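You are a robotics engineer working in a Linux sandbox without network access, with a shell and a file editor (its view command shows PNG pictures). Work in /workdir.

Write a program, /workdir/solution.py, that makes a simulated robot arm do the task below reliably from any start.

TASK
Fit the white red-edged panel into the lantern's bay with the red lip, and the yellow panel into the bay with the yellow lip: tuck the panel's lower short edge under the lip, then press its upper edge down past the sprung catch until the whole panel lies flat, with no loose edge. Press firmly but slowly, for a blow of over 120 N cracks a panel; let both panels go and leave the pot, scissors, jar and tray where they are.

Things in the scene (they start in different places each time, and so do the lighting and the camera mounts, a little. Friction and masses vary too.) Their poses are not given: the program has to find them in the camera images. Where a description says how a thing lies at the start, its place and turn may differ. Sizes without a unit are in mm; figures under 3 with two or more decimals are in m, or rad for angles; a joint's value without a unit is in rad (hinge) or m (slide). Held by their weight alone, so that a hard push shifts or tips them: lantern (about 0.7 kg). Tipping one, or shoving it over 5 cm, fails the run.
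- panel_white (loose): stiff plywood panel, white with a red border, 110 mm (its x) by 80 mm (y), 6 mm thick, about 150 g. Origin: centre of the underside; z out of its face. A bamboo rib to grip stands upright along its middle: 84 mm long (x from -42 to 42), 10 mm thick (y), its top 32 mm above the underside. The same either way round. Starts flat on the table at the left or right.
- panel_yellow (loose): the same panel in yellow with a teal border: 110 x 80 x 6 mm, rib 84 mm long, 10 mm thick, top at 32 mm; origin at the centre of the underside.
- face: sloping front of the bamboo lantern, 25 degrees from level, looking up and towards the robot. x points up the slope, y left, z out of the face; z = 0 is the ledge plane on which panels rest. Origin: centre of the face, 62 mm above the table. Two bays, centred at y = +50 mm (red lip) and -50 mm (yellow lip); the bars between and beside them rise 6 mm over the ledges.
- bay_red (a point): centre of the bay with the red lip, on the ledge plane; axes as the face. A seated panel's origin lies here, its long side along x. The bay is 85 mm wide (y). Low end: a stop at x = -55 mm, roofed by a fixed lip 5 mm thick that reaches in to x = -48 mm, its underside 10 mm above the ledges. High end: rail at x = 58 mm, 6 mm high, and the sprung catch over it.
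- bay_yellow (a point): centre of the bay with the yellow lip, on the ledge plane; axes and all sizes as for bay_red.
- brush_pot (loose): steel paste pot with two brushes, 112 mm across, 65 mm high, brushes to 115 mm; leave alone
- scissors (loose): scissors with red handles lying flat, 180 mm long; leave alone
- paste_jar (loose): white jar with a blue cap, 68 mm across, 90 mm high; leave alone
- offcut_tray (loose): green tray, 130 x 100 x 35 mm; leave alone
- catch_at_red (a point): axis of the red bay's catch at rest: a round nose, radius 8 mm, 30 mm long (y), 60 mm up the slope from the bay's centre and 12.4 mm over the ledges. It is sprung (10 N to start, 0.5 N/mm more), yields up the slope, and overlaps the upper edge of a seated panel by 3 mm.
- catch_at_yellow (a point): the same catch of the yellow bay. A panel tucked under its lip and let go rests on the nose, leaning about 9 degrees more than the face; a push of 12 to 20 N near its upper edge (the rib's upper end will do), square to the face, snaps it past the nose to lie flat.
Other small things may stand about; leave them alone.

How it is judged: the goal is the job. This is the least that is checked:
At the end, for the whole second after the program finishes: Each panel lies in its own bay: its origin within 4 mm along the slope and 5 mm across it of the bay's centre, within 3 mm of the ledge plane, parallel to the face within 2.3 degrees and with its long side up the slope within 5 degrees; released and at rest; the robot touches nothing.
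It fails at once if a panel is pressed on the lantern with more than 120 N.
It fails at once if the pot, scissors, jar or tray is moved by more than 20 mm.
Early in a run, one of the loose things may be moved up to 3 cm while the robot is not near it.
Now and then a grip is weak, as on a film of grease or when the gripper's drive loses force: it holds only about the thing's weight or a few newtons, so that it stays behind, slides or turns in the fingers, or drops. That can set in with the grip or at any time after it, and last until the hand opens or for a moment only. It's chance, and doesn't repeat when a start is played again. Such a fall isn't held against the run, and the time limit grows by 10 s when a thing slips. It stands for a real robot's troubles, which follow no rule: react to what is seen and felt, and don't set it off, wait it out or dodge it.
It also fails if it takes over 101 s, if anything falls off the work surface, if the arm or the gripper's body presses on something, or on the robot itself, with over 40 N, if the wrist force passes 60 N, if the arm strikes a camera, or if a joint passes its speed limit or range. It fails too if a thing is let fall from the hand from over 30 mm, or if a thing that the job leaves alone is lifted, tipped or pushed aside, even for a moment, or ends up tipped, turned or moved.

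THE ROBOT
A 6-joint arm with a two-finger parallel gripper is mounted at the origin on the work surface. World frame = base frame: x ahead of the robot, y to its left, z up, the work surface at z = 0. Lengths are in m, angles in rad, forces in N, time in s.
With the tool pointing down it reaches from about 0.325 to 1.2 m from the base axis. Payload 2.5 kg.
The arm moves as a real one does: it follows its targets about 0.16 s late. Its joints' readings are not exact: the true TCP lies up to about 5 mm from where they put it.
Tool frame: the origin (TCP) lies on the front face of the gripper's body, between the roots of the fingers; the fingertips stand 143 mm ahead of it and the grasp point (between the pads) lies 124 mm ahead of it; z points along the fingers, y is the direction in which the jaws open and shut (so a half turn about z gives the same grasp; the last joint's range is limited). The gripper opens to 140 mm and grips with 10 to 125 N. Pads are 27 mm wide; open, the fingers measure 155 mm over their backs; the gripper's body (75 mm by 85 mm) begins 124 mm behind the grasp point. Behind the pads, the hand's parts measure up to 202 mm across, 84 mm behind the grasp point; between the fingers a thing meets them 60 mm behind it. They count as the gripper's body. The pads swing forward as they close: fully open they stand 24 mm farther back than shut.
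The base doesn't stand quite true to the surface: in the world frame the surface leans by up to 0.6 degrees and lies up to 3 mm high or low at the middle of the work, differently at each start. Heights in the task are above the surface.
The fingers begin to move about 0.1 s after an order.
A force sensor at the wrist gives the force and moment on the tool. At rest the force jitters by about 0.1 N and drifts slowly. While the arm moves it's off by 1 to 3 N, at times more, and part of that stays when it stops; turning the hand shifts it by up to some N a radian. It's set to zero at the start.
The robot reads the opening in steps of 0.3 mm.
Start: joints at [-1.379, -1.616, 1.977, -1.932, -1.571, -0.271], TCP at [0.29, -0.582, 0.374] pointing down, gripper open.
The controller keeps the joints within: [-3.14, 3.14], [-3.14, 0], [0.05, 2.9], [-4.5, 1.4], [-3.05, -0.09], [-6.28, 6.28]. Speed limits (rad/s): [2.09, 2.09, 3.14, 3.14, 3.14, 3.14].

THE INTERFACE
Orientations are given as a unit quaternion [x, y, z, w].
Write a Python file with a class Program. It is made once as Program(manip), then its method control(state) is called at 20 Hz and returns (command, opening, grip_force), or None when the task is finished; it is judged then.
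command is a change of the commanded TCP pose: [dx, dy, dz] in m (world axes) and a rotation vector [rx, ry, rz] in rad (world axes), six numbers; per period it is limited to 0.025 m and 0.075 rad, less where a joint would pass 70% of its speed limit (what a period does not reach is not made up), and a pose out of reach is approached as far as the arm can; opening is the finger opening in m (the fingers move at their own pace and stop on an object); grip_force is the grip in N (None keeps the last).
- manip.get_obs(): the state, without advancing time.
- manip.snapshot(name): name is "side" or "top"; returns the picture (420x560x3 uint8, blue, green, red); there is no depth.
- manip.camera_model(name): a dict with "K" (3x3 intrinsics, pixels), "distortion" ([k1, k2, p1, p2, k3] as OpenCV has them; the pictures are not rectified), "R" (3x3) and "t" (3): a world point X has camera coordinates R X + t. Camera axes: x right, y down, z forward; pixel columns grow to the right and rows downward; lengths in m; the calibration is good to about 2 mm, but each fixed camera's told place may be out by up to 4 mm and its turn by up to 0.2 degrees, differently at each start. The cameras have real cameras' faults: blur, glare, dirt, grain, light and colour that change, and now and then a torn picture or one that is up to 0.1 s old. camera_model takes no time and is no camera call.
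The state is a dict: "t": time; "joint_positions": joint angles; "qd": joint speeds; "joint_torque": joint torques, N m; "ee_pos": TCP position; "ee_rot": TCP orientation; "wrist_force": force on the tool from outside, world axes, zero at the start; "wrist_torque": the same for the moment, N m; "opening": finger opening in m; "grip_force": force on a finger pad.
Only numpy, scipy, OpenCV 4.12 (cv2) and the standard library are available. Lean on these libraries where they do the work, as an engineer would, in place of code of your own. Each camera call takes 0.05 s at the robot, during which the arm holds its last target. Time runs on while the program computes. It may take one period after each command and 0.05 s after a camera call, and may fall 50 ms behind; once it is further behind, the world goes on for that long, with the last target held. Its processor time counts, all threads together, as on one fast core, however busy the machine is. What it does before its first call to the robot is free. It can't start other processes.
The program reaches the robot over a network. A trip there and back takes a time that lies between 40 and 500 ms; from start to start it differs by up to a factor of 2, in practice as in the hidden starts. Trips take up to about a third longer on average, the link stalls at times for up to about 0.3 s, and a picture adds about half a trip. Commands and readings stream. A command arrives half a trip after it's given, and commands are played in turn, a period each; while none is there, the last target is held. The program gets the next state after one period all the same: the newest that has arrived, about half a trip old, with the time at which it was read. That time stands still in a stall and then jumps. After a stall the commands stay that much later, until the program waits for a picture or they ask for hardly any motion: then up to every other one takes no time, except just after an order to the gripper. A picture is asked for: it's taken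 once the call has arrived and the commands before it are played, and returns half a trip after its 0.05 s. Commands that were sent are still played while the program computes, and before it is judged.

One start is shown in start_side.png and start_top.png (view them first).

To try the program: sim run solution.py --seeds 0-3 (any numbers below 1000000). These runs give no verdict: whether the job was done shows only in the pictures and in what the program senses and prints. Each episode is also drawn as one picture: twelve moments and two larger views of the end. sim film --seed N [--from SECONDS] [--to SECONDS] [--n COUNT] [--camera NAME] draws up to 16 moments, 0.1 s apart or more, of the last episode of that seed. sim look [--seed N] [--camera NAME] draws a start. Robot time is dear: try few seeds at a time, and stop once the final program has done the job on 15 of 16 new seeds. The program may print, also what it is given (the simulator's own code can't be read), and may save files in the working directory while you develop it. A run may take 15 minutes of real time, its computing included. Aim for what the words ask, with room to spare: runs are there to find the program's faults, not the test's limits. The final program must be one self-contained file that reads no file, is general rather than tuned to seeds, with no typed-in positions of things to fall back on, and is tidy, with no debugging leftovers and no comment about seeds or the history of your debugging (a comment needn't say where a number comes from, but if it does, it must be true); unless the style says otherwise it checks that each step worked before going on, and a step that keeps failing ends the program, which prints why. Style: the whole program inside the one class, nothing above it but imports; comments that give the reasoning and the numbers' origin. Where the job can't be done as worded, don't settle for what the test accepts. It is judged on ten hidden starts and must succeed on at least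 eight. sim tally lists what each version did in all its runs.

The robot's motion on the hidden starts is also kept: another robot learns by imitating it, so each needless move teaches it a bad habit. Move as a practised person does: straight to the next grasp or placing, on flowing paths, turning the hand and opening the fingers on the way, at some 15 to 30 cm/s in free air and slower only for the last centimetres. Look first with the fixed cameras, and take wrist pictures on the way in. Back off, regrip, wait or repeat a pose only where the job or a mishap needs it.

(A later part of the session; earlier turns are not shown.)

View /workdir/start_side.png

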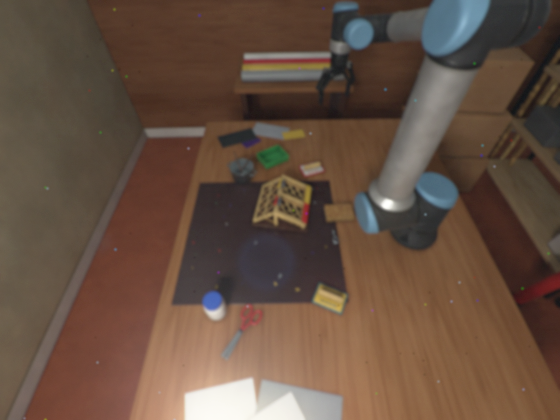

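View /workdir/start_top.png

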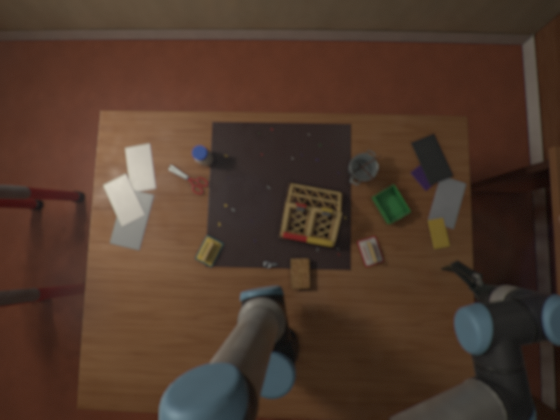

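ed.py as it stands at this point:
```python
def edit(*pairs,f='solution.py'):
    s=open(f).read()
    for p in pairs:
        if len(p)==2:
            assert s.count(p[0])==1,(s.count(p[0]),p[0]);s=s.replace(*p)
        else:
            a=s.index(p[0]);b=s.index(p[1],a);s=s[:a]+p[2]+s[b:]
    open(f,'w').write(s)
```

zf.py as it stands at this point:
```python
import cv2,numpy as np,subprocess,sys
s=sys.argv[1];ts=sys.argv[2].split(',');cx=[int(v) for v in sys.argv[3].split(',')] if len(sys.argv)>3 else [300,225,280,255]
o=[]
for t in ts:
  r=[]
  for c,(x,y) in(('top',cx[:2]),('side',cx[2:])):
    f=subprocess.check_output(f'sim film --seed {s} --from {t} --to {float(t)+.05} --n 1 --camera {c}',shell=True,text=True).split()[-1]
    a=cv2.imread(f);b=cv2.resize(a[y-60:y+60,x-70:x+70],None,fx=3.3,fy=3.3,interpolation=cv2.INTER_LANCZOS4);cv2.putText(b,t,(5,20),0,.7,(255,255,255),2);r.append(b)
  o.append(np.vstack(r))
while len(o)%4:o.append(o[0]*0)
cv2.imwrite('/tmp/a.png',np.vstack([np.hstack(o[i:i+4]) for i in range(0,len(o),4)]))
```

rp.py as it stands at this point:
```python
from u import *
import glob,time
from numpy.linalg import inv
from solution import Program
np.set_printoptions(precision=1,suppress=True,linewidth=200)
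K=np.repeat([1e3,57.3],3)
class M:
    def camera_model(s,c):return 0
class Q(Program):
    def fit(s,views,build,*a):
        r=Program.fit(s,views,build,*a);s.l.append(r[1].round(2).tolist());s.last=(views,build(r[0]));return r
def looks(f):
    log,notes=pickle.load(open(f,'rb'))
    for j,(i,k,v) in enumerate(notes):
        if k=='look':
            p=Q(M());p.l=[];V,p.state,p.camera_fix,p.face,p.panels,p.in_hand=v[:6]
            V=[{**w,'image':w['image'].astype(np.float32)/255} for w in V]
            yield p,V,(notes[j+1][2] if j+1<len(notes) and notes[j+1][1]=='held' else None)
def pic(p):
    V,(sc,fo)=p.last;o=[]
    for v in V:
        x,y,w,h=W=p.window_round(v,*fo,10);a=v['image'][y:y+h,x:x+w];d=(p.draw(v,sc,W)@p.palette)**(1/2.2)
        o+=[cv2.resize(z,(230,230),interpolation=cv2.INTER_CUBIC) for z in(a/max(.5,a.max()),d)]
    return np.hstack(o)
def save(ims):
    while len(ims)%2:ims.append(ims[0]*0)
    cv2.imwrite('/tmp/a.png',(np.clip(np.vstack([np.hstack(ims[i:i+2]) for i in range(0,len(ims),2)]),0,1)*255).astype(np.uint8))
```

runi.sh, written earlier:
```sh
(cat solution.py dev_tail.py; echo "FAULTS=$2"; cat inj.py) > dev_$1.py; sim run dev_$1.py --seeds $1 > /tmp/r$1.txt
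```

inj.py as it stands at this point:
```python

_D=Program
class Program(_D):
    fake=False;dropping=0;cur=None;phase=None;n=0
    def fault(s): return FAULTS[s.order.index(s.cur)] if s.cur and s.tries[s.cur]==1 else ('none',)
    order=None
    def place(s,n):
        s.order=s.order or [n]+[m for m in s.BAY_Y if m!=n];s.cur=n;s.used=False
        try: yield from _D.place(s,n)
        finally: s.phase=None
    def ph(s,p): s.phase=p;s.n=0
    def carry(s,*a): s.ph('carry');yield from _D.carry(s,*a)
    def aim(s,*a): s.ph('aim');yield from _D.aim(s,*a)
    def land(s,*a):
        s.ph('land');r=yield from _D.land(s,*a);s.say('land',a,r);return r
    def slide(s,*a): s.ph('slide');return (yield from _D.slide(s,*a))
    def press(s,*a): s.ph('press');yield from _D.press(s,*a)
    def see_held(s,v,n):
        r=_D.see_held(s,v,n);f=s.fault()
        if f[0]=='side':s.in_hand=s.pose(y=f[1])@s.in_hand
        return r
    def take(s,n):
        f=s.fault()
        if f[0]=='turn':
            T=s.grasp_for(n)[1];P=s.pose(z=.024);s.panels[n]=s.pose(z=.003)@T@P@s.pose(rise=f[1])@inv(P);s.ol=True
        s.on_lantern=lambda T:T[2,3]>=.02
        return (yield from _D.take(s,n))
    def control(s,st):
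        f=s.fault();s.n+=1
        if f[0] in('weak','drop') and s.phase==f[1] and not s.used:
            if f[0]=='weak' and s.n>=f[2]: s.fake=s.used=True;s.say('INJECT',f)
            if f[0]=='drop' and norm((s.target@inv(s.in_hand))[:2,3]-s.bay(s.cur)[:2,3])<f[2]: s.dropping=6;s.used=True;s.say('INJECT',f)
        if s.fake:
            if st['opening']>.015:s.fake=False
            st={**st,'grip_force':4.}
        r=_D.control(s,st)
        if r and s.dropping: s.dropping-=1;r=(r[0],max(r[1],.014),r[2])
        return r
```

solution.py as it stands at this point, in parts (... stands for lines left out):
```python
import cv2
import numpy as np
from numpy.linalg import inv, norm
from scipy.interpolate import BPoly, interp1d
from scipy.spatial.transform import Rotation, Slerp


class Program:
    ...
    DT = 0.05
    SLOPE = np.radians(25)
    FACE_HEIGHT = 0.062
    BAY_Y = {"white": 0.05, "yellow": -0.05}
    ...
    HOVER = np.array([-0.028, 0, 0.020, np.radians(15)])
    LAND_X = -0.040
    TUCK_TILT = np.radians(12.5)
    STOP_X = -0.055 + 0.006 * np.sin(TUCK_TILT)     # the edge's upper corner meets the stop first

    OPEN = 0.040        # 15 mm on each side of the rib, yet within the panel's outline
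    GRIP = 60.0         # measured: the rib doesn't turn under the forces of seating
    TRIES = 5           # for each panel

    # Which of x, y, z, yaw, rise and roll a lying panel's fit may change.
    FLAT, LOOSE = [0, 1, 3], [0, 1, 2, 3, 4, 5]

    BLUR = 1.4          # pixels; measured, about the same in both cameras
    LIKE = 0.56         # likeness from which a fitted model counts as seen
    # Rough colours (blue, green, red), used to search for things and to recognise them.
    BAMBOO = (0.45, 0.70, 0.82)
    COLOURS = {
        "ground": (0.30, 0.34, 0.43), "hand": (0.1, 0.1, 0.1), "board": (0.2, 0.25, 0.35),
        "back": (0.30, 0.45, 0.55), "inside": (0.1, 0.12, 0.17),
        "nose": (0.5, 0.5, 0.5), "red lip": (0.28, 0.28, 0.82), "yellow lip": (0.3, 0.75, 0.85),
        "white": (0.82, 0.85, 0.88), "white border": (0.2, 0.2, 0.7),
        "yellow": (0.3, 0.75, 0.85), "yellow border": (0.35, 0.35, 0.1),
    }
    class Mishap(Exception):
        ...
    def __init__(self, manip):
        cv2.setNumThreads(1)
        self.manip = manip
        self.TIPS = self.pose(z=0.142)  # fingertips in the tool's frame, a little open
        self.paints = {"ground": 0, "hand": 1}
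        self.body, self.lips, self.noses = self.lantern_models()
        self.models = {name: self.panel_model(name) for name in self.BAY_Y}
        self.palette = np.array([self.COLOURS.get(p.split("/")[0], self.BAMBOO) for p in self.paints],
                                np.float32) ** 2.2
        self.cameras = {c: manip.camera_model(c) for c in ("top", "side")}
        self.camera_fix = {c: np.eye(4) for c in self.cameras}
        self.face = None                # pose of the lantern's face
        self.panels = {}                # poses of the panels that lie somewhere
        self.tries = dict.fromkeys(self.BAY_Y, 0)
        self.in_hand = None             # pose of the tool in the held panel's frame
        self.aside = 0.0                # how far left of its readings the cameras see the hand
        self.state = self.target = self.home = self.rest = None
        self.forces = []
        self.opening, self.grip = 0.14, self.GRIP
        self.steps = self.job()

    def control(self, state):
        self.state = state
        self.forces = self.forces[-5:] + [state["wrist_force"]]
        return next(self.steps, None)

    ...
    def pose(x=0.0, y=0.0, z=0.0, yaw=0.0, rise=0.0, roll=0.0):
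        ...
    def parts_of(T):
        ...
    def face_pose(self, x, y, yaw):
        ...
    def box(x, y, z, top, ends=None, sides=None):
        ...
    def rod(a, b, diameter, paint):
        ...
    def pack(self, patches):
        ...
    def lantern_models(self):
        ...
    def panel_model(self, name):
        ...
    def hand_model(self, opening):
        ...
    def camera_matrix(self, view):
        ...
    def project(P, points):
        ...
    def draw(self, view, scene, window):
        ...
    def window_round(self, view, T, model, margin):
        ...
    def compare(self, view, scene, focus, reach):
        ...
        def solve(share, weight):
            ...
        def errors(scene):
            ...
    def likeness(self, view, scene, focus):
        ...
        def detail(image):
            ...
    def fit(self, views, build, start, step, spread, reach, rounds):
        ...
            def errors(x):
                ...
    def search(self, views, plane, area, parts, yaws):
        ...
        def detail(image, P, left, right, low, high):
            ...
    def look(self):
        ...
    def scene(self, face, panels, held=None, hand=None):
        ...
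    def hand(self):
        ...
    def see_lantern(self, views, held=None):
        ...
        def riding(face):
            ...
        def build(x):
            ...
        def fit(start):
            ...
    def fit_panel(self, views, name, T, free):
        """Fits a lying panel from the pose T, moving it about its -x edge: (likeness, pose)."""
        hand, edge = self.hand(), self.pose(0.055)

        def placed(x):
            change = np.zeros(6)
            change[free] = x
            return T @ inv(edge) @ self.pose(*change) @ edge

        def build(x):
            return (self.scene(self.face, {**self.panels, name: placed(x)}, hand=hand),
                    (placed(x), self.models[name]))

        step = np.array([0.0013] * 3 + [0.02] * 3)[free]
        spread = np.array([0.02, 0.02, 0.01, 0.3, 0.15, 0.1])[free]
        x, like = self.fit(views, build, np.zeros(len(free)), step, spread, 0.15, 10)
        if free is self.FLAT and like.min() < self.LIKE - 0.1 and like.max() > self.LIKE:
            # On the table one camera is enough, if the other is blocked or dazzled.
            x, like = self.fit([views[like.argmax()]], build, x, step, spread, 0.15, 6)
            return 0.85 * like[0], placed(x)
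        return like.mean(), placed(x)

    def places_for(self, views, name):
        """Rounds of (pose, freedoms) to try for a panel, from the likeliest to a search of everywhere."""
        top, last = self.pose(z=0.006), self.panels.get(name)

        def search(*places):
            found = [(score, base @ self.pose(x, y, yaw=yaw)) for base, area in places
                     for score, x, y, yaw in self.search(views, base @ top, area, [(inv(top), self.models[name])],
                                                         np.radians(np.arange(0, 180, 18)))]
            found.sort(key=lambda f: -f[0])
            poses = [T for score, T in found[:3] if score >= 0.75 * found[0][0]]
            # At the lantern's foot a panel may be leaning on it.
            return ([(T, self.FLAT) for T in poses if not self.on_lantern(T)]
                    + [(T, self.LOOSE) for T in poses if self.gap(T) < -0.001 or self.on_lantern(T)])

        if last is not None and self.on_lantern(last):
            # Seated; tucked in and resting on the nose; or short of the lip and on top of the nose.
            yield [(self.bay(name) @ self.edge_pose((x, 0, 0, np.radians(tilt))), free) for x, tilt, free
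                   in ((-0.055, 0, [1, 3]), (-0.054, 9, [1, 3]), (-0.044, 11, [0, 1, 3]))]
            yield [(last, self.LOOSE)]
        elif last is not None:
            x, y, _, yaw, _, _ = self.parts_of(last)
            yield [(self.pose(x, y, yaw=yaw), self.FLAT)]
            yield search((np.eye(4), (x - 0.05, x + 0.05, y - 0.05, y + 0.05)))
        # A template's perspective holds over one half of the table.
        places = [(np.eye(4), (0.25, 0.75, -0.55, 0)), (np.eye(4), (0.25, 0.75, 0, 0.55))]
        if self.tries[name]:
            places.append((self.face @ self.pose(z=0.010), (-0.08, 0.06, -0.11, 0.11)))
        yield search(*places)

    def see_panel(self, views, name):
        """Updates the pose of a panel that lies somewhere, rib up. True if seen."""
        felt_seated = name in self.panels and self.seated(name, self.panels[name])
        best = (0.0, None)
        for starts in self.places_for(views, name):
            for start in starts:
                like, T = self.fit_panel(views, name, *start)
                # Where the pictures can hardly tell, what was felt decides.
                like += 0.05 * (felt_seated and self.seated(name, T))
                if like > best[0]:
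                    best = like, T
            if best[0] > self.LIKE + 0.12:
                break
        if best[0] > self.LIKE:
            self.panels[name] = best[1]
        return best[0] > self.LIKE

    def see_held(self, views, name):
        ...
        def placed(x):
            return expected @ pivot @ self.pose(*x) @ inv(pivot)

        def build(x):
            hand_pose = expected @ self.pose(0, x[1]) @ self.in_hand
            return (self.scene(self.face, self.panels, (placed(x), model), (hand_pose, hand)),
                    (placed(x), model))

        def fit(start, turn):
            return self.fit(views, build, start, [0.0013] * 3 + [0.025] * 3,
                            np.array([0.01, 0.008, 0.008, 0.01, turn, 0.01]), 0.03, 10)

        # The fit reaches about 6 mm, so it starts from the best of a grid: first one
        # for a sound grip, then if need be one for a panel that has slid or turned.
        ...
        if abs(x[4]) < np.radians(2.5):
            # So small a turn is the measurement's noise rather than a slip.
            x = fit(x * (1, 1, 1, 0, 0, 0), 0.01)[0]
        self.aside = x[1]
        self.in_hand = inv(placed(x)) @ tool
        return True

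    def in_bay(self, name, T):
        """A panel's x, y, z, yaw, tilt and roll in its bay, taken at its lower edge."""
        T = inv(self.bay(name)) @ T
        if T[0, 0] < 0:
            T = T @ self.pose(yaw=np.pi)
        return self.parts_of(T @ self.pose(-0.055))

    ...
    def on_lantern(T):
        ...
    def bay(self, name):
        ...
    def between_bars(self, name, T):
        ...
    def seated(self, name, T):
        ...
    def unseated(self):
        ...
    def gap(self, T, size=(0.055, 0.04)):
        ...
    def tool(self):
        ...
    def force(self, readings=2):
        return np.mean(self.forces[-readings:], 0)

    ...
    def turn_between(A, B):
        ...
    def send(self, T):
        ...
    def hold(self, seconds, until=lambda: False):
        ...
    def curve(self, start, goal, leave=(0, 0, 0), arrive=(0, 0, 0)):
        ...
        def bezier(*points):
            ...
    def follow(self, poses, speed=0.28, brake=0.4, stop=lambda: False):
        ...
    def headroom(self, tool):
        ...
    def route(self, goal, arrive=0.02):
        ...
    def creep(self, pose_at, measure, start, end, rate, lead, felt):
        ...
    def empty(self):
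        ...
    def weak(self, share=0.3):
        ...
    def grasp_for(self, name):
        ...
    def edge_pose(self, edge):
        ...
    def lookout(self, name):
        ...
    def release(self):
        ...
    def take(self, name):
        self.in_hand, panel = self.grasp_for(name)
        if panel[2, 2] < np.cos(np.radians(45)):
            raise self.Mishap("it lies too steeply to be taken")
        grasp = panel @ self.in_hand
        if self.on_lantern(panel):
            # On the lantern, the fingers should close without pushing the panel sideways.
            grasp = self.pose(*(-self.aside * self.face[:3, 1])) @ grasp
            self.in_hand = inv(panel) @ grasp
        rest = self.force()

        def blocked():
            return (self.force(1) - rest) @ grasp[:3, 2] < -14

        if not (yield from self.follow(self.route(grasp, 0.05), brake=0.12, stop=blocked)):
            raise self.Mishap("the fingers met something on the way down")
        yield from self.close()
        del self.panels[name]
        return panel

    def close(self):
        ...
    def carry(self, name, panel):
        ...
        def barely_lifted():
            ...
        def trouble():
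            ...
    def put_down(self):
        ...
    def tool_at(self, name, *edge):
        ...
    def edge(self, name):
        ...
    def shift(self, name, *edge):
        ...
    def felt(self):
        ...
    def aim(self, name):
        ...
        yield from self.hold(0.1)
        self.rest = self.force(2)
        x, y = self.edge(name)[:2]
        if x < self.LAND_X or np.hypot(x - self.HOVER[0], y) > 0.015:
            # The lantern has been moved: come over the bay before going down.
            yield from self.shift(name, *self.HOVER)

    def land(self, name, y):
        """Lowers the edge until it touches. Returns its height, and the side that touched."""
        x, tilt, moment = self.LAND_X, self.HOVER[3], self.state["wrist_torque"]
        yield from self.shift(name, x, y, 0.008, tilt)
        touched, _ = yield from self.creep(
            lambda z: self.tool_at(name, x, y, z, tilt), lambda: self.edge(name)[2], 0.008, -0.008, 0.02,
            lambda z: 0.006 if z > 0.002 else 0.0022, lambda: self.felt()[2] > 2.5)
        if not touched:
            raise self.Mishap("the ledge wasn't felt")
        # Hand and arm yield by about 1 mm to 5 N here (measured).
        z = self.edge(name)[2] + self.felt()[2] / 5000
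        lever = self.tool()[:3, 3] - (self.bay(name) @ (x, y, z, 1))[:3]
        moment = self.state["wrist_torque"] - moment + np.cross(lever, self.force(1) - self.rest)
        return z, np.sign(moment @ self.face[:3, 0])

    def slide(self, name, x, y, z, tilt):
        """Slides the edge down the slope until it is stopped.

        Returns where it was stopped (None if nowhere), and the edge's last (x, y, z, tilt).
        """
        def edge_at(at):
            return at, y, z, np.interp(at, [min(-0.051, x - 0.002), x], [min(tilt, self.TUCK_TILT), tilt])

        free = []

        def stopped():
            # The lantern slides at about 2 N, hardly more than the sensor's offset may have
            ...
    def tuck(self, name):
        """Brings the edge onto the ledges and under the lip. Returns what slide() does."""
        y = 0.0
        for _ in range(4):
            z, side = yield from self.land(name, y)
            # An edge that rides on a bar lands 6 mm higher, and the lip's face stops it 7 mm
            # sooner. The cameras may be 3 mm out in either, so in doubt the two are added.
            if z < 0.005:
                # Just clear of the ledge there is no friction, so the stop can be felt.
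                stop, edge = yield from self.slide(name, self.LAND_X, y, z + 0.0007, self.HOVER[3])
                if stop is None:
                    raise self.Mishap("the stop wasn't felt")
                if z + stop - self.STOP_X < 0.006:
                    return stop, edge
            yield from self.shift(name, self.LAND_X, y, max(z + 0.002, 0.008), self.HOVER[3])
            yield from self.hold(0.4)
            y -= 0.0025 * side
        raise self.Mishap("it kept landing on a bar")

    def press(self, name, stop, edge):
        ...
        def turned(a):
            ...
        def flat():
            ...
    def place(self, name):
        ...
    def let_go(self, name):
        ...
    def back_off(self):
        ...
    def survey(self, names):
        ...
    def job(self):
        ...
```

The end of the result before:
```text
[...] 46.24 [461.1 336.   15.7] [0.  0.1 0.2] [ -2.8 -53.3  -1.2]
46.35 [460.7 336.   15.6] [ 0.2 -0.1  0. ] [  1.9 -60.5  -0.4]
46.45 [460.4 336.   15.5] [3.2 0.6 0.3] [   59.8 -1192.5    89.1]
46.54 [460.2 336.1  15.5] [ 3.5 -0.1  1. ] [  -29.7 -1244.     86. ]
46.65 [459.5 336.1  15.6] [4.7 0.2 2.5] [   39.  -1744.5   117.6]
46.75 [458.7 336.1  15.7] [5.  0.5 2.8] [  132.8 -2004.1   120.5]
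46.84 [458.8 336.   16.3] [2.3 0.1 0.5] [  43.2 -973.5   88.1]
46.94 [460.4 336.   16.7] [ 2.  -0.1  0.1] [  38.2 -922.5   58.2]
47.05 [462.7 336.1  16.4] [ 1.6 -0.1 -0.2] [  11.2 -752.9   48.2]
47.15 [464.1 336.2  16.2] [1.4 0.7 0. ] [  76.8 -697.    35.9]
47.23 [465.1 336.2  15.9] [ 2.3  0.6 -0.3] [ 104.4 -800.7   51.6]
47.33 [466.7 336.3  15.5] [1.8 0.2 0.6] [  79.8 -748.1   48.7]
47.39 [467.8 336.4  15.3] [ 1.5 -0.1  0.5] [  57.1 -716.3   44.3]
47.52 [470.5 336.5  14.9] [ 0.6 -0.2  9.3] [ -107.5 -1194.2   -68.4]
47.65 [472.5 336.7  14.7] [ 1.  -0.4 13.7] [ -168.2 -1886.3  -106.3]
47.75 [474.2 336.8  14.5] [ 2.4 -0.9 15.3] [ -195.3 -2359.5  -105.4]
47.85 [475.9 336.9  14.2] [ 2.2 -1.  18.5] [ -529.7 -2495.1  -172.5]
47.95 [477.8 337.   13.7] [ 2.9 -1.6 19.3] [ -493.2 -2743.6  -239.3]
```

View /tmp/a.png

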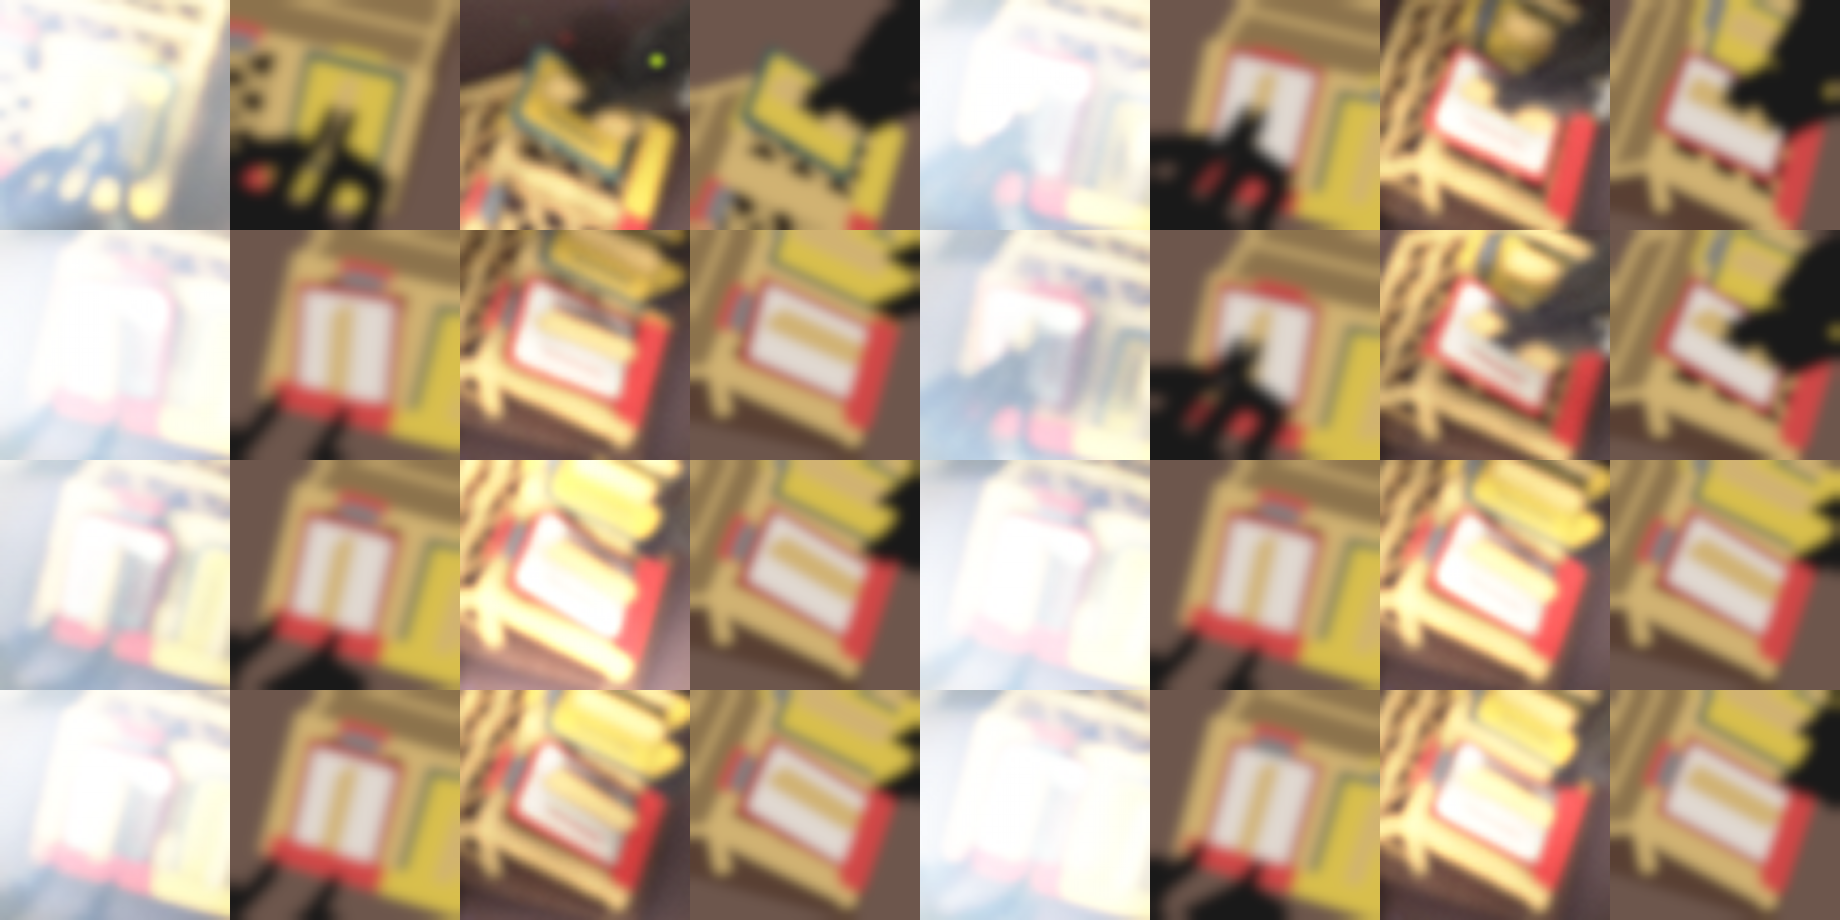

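```bash
cd /workdir; cat > e11.py <<'E'
from ed import edit
edit(
("        self.aside = 0.0                # how far left of its readings the cameras see the hand\n","        self.aside = None               # how far left of the arm's readings the cameras see the hand\n"),
("        self.forces = []\n","        self.readings = []\n"),
('self.forces = self.forces[-5:] + [state["wrist_force"]]','self.readings.append(state)'),
("np.mean(self.forces[-readings:], 0)",'np.mean([state["wrist_force"] for state in self.readings[-readings:]], 0)'),
("        return like.mean(), placed(x)\n","        # A camera whose view the hand blocks has no say.\n        return like.sum() / max(1, np.count_nonzero(like)), placed(x)\n"),
("            for start in starts:\n","        if best[0] > self.LIKE:\n            self.panels",'''            for start, free in starts:
                like, T = self.fit_panel(views, name, start, free)
                # Where the pictures can hardly tell, the simpler pose and what was felt decide.
                like += 0.07 * (free not in (self.FLAT, self.LOOSE)) - 0.03 * (free == self.LOOSE)
                like += 0.05 * (felt_seated and self.seated(name, T))
                if like > best[0]:
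                    best = like, T
            if best[0] > self.LIKE + (0 if felt_seated else 0.12):
                break
'''),
("in ((-0.055, 0, [1, 3]), (-0.054, 9, [1, 3]), (-0.044, 11, [0, 1, 3]))]","in ((-0.055, 0, [1, 3]), (-0.054, 9, [1, 3]), (-0.046, 11, [1, 3]))]"),
("            yield [(self.bay(name) @ self.edge_pose((x, 0, 0, np.radians(tilt))), free) for x, tilt, free\n","            yield [(last, self.LOOSE)]",'''            yield [(self.bay(name) @ self.edge_pose((x, 0, 0, np.radians(tilt))), self.IN_BAY)
                   for x, tilt in ((-0.055, 0), (-0.054, 9), (-0.049, 11), (-0.043, 11.5))]
'''),
("FLAT, LOOSE = [0, 1, 3], [0, 1, 2, 3, 4, 5]","IN_BAY, FLAT, LOOSE = [1, 3], [0, 1, 3], [0, 1, 2, 3, 4, 5]"),
("0.07 * (free not in (self.FLAT, self.LOOSE)) - 0.03 * (free == self.LOOSE)","0.07 * (free is self.IN_BAY) - 0.03 * (free is self.LOOSE)"),
("        def fit(start, turn):","    def in_bay(",'''        # Once measured, the sideways offset of the hand is known to about 1.5 mm.
        known = self.aside is not None
        ys = [0] if known else [-0.006, -0.002, 0.002, 0.006]

        def fit(start, turn):
            spread = np.array([0.01, 0.0015 if known else 0.008, 0.008, 0.01, turn, 0.01])
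            return self.fit(views, build, np.array(start, float), [0.0013] * 3 + [0.025] * 3, spread, 0.03, 10)

        # The fit reaches about 6 mm, so it starts from the best of a grid: first one
        # for a sound grip, then if need be one for a panel that has slid or turned.
        fits = []
        for grid in (product([0], ys, [-0.006, 0, 0.006], [0], [0], [0]),
                     product([-0.015, 0, 0.015], [0], [-0.01, 0], [0], np.linspace(-0.45, 0.45, 7), [0])):
            fits.append(fit(max(grid, key=lambda x: sum(self.likeness(v, *build(x)) for v in views)), 0.25))
            if fits[-1][1].min() > self.LIKE + 0.1:
                break
        x, like = max(fits, key=lambda f: f[1].sum())
        if like.mean() < self.LIKE or like.min() < 0.25:
            return False
        if abs(x[4]) < np.radians(2.5):
            # So small a turn is the measurement's noise rather than a slip.
            x = fit(x * (1, not known, 1, 0, 0, 0), 0.01)[0]
        self.aside = (self.aside or 0) + x[1]
        self.in_hand = inv(placed(x)) @ tool
        return True

'''),
("import cv2\n","from itertools import product\n\nimport cv2\n"),
("        grasp = panel @ self.in_hand\n","        rest = self.force()\n\n        def blocked",'''        grasp, aside = panel @ self.in_hand, self.aside or 0.0
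        if self.on_lantern(panel):
            # Between the bars, the fingers must close without pushing the panel sideways.
            grasp = self.pose(*(-aside * self.face[:3, 1])) @ grasp
        self.in_hand = self.pose(y=-aside) @ self.in_hand
'''),
("        del self.panels[name]\n        return panel","        del self.panels[name]\n        return grasp @ inv(self.in_hand)"),
("    def land(self","    def slide(",'''    def land(self, name, y):
        """Lowers the edge until it touches, and returns its height."""
        x, tilt = self.LAND_X, self.HOVER[3]
        yield from self.shift(name, x, y, 0.008, tilt)
        touched, _ = yield from self.creep(
            lambda z: self.tool_at(name, x, y, z, tilt), lambda: self.edge(name)[2], 0.008, -0.008, 0.02,
            lambda z: 0.006 if z > 0.002 else 0.0022, lambda: self.felt()[2] > 2.5)
        if not touched:
            raise self.Mishap("the ledge wasn't felt")
        # Hand and arm yield by about 1 mm to 5 N here (measured).
        return self.edge(name)[2] + self.felt()[2] / 5000

    def side_touched(self, since):
        """+1 if the landing after reading number `since` was on the panel's left corner, else -1."""
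        axes, before = self.face[:3, :3], self.readings[since]
        force = np.array([s["wrist_force"] - self.rest for s in self.readings[since:]]) @ axes
        moment = np.array([s["wrist_torque"] - before["wrist_torque"] for s in self.readings[since:]]) @ axes
        # The sensor's moments are about a point 0.37 m over the edge (measured).
        leaning = moment[:, 0] - 0.37 * force[:, 1]
        return 1 if leaning @ (force[:, 2] * (force[:, 2] > 2.5)) > 0 else -1

'''),
("            z, side = yield from self.land(name, y)\n","        raise self.Mishap(\"it kept",'''            since = len(self.readings) - 1
            z = yield from self.land(name, y)
            # An edge that rides on a bar lands 6 mm higher, and the lip's face stops it 7 mm
            # sooner. The cameras may be some mm out in either, so both are heeded.
            if z < 0.005:
                # Just clear of the ledge there is no friction, so the stop can be felt.
                stop, edge = yield from self.slide(name, self.LAND_X, y, z + 0.0007, self.HOVER[3])
                if stop is None:
                    raise self.Mishap("the stop wasn't felt")
                if stop - self.STOP_X < min(0.004, 0.006 - z):
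                    self.aside -= y
                    return stop, edge
            yield from self.shift(name, self.LAND_X, y, max(z + 0.002, 0.008), self.HOVER[3])
            yield from self.hold(0.4)
            y -= 0.0025 * self.side_touched(since)
'''))
E
python3 e11.py; sed -i "s/r=yield from _D.land(s,\*a);s.say('land',a,r)/r=yield from _D.land(s,*a);s.say('land',a,r)/" inj.py;  sh runi.sh 11 "[('side',-.005),('none',)]" & sh runi.sh 12 "[('none',),('drop','carry',.02)]"; wait; cat /tmp/r11.txt /tmp/r12.txt | grep -v 'lantern True'
```

```text
seed 11: ran (37.57 s, 3.95 s of it while the program computed)
  peaks (forces smoothed over 0.04 s; joint_speed as a share of its limit): {'wrist_N': 16.37, 'joint_speed': 0.37}
  printed:
    0.6    white [375.8 241.1   0.   30.7  -0.    0. ] [[0.8, 0.86]]
    0.6    yellow [ 384.  -196.2    0.    85.    -0.     0. ] [[0.87, 0.91]]
    4.4    yellow [ 384.2 -196.2    0.    84.9   -0.     0. ] [[0.82, 0.92]]
    9.6 held yellow True [ 0.3 -2.7  1.4 -0.   0.2  0.1] [[0.69, 0.95], [0.7, 0.95]]
    11.0     creep True cmd 2.0 meas 7.5
    11.0 land ('yellow', 0.0) 0.0080911173624471
    12.8     creep True cmd -0.8 meas 1.3
    12.8 land ('yellow', 0.0025) 0.00195827772159457
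    14.1     creep True cmd -54.1 meas -52.6
    17.0     creep True cmd -1.3 meas -0.2
    19.7    yellow [-55.   -1.2  -0.   -0.2  -0.   -0. ] [[0.54, 0.83], [0.43, 0.82], [0.54, 0.78], [0.34, 0.67]]
    19.7    white [380.3 220.2   0.   30.3  -0.    0. ] [[0.1, -0.14], [0.79, 0.94]]
    25.3 held white True [ 1.1  0.1 -6.1 -0.1 -0.  -0. ] [[0.66, 0.83], [0.65, 0.84], [0.66, 0.84]]
    28.6     creep True cmd -6.1 meas -4.2
    28.6 land ('white', 0.0) -0.003617394107087839
    30.6     creep True cmd -58.0 meas -56.1
    33.5     creep True cmd -1.4 meas -0.2
    35.5    white [-55.    1.2   0.    0.1  -0.   -0. ] [[0.66, 0.84], [0.47, 0.76], [0.61, 0.46], [0.59, 0.2]]
    Both panels are seated.
    /workdir/logs/1799218555017652247.pkl
seed 11 drawn, picture: /workdir/pics/film_29_11.png
1 run
seed 12: ran (40.07 s, 8.97 s of it while the program computed)
  peaks (forces smoothed over 0.04 s; joint_speed as a share of its limit): {'wrist_N': 16.12, 'joint_speed': 0.51}
  printed:
    0.7    white [ 517.2 -391.5    0.   127.8   -0.     0. ] [[0.76, 0.85]]
    0.7    yellow [509.1 341.3   0.   37.8  -0.    0. ] [[0.71, 0.86]]
    4.2    white [ 507.9 -398.4    0.   128.4   -0.     0. ] [[0.01, 0.84], [0.85]]
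    11.0 held white True [ 1.7 -1.2  0.2 -0.1 -0.  -0. ] [[0.87, 0.84], [0.86, 0.86]]
    13.9     creep True cmd -2.6 meas -0.6
    13.9 land ('white', 0.0) 0.00016659765004690453
    15.8     creep True cmd -57.6 meas -55.6
    18.7     creep True cmd -2.1 meas -0.9
    21.3    white [-55.    0.5  -0.   -0.8  -0.    0. ] [[0.83, 0.0], [0.78, 0.0], [0.77, 0.0], [0.72, 0.0]]
    21.3    yellow [508.2 341.8   0.   38.   -0.    0. ] [[0.2, 0.86], [0.86]]
    25.1 INJECT ('drop', 'carry', 0.02)
    The yellow panel, try 1: the grip gave way over the bay.
    25.8 let go 0.008180999999999999 0.0
    28.0    yellow NOT SEEN [[0.27, 0.3], [0.0, 0.0], [0.21, 0.0], [0.0, 0.0]]
    30.2    yellow NOT SEEN [[0.23, 0.26], [0.43, 0.0], [0.22, -0.01], [0.42, 0.0]]
    35.3    yellow NOT SEEN [[0.28, 0.19], [0.57, 0.0], [0.19], [0.16, 0.08], [0.44, 0.55]]
    37.4    yellow NOT SEEN [[0.25, 0.17], [0.0, 0.0], [0.21, 0.24], [0.54, 0.0]]
    Stopping: can't find the lantern and the panels lying rib up.
    /workdir/logs/1799218555023477660.pkl
seed 12 drawn, picture: /workdir/pics/film_30_12.png
1 run
```

```bash
cd /workdir; python3 zf.py 12 25,25.4,25.6,25.8,26,26.4,28,37 290,255,300,260
```

View /tmp/a.png

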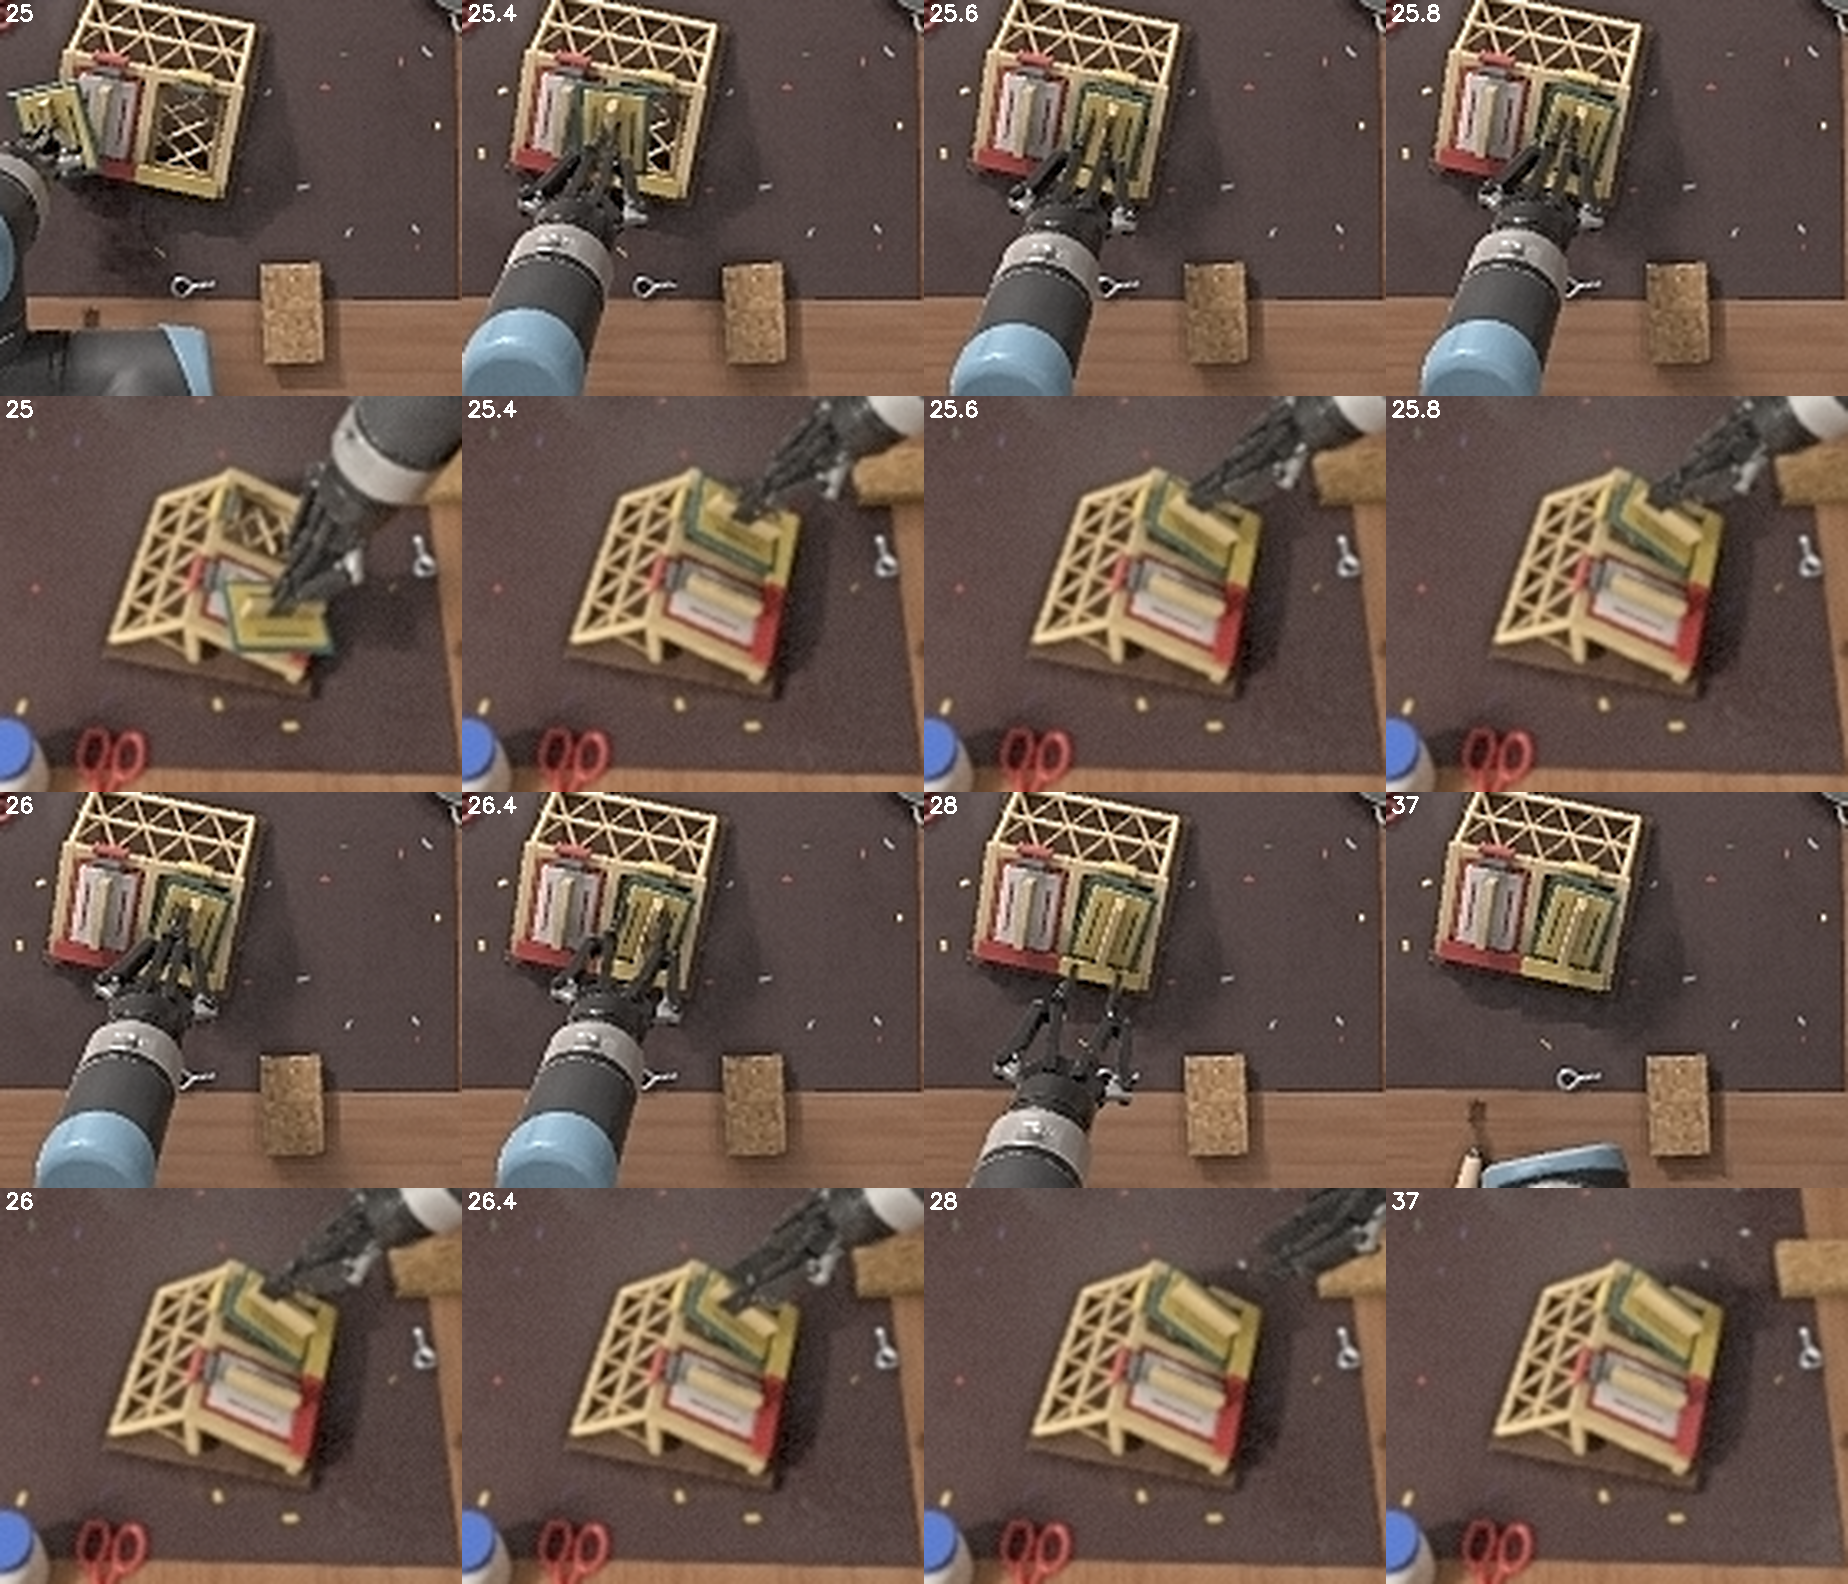

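```bash
cd /workdir; cat > e12.py <<'E'
from ed import edit
edit(("    def places_for(","    def see_panel(",'''    def search_panel(self, views, name, base, area):
        """The likeliest poses of a panel lying flat on the plane `base`, as (score, pose)."""
        top = self.pose(z=0.006)
        found = self.search(views, base @ top, area, [(inv(top), self.models[name])],
                            np.radians(np.arange(0, 180, 18)))
        return [(score, base @ self.pose(x, y, yaw=yaw)) for score, x, y, yaw in found]

    def propped(self, views, name, T):
        """Of the heights and tilts that look like T from the top camera, the one most like both pictures."""
        P, hand = self.camera_matrix(views[0]), self.hand()
        ray = -inv(P[:, :3]) @ P[:, 3] - T[:3, 3]
        ray /= ray @ T[:3, 2]
        poses = [self.pose(*(ray * z)) @ T @ self.pose(rise=rise, roll=roll) for z, rise, roll
                 in product((-0.008, 0.002, 0.012, 0.024), (-0.22, 0, 0.22), (-0.25, 0, 0.25))]
        return max(poses, key=lambda T: sum(
            self.likeness(view, self.scene(self.face, {**self.panels, name: T}, hand=hand), (T, self.models[name]))
            for view in views))

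    def places_for(self, views, name):
        """Rounds of (pose, freedoms) to try for a panel, from the likeliest to the least likely."""
        def on_table(*areas):
            found = sorted((f for area in areas for f in self.search_panel(views, name, np.eye(4), area)),
                           key=lambda f: -f[0])
            return [(T, self.FLAT) for score, T in found[:3] if score >= 0.75 * found[0][0]]

        last = self.panels.get(name)
        if last is not None and not self.on_lantern(last):
            x, y, _, yaw, _, _ = self.parts_of(last)
            yield [(self.pose(x, y, yaw=yaw), self.FLAT)]
            yield on_table((x - 0.05, x + 0.05, y - 0.05, y + 0.05))
        elif self.tries[name]:
            # Seated; tucked in and resting on the nose; or farther up, on top of the nose.
            yield [(self.bay(name) @ self.edge_pose((x, 0, 0, np.radians(tilt))), self.IN_BAY)
                   for x, tilt in ((-0.055, 0), (-0.054, 9), (-0.049, 11), (-0.043, 11.5))]
        # A template's perspective holds over one half of the table.
        flat = on_table((0.25, 0.75, -0.55, 0), (0.25, 0.75, 0, 0.55))
        yield flat
        if self.tries[name]:
            # It may have fallen askew onto the lantern, or lean against it.
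            askew = self.search_panel(views[:1], name, self.face @ self.pose(z=0.016), (-0.09, 0.06, -0.12, 0.12))
            leaning = [self.pose(z=0.016) @ T for T, _ in flat if self.gap(T) < -0.001]
            for T in [T for _, T in askew] + leaning:
                yield [(self.propped(views, name, T), self.LOOSE)]

'''))
E
python3 e12.py; cat > t10.py <<'E'
from rp import *
import sys
ims=[]
for f,n,a,b in(('logs/1799218555023477660.pkl','yellow',27,40),('logs/1799218112227677955.pkl','white',36,37),('logs/1799218112227677955.pkl','yellow',11,12),('logs/1799218112227677955.pkl','white',50,72)):
  for p,V,h in looks(f):
    if a<p.state['t']<b and not h:
        p.tries[n]=1;p.panels.pop(n,0);p.see_lantern(V);p.l=[];t=time.process_time();r=p.see_panel(V,n);print(n,r,r and p.in_bay(n,p.panels[n])*K,p.l,round(time.process_time()-t,1))
        if r:p.last=(V,(p.scene(p.face,p.panels),(p.panels[n],p.models[n])));ims.append(pic(p))
save(ims)
E
export OMP_NUM_THREADS=1 OPENBLAS_NUM_THREADS=1; python3 t10.py
```

View /tmp/a.png

```text
yellow True [-49.    2.5  -0.   -8.3  10.9   1.6] [[0.81, 0.16], [0.91, 0.75], [0.86, 0.8], [0.53, 0.42]] 1.3
yellow True [-54.    3.7  -0.   -8.7   8.9   1.4] [[0.82, 0.34], [0.9, 0.82], [0.86, 0.83], [0.49, 0.47]] 1.5
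yellow True [-54.    3.4   0.   -8.    8.9   1.2] [[0.81, 0.24], [0.9, 0.79], [0.87, 0.8], [0.48, 0.37]] 1.2
yellow True [-54.    2.6   0.   -7.8   8.9   1.2] [[0.78, 0.23], [0.89, 0.79], [0.85, 0.78], [0.54, 0.49]] 1.8
white True [-49.   -4.8   0.    8.4  10.9  -1.6] [[0.33, 0.63], [0.34, 0.82], [0.44, 0.84], [0.37, 0.56]] 1.2
yellow True [-143.5  -99.1   -1.5  -24.4  -23.   -10.1] [[-0.21, 0.3], [-0.07, 0.33], [-0.14, 0.28], [-0.18, 0.14], [0.85, 0.77]] 2.0
white True [-54.   -0.1   0.    0.1   9.   -0. ] [[0.52, 0.54], [0.56, 0.66], [0.44, 0.61], [0.19, 0.3], [0.0, 0.0], [0.12, 0.13], [-0.03, 0.29], [0.45, 0.59], [0.15, 0.46], [0.22, 0.27], [0.55, 0.26]] 4.7
white True [-54.   -0.8   0.   -0.1   9.    0. ] [[0.23, 0.46], [0.39, 0.71], [0.31, 0.63], [0.2, 0.34], [0.18, 0.14], [0.0, 0.0], [-0.09, 0.18], [0.23, 0.18], [0.15, 0.21], [0.15, 0.39], [0.16, 0.25]] 5.2
white True [-54.    1.4   0.   -0.9   9.    0.1] [[0.44, 0.63], [0.47, 0.84], [0.47, 0.69], [0.35, 0.43]] 0.4
white True [-55.   -2.    0.    0.2  -0.   -0. ] [[0.49, 0.71], [0.41, 0.67], [0.45, 0.54], [0.43, 0.4], [0.0, 0.0], [0.25, 0.14], [-0.08, 0.14], [0.24, 0.54], [-0.0, 0.1], [0.26, 0.12], [0.3, 0.07]] 4.8
```

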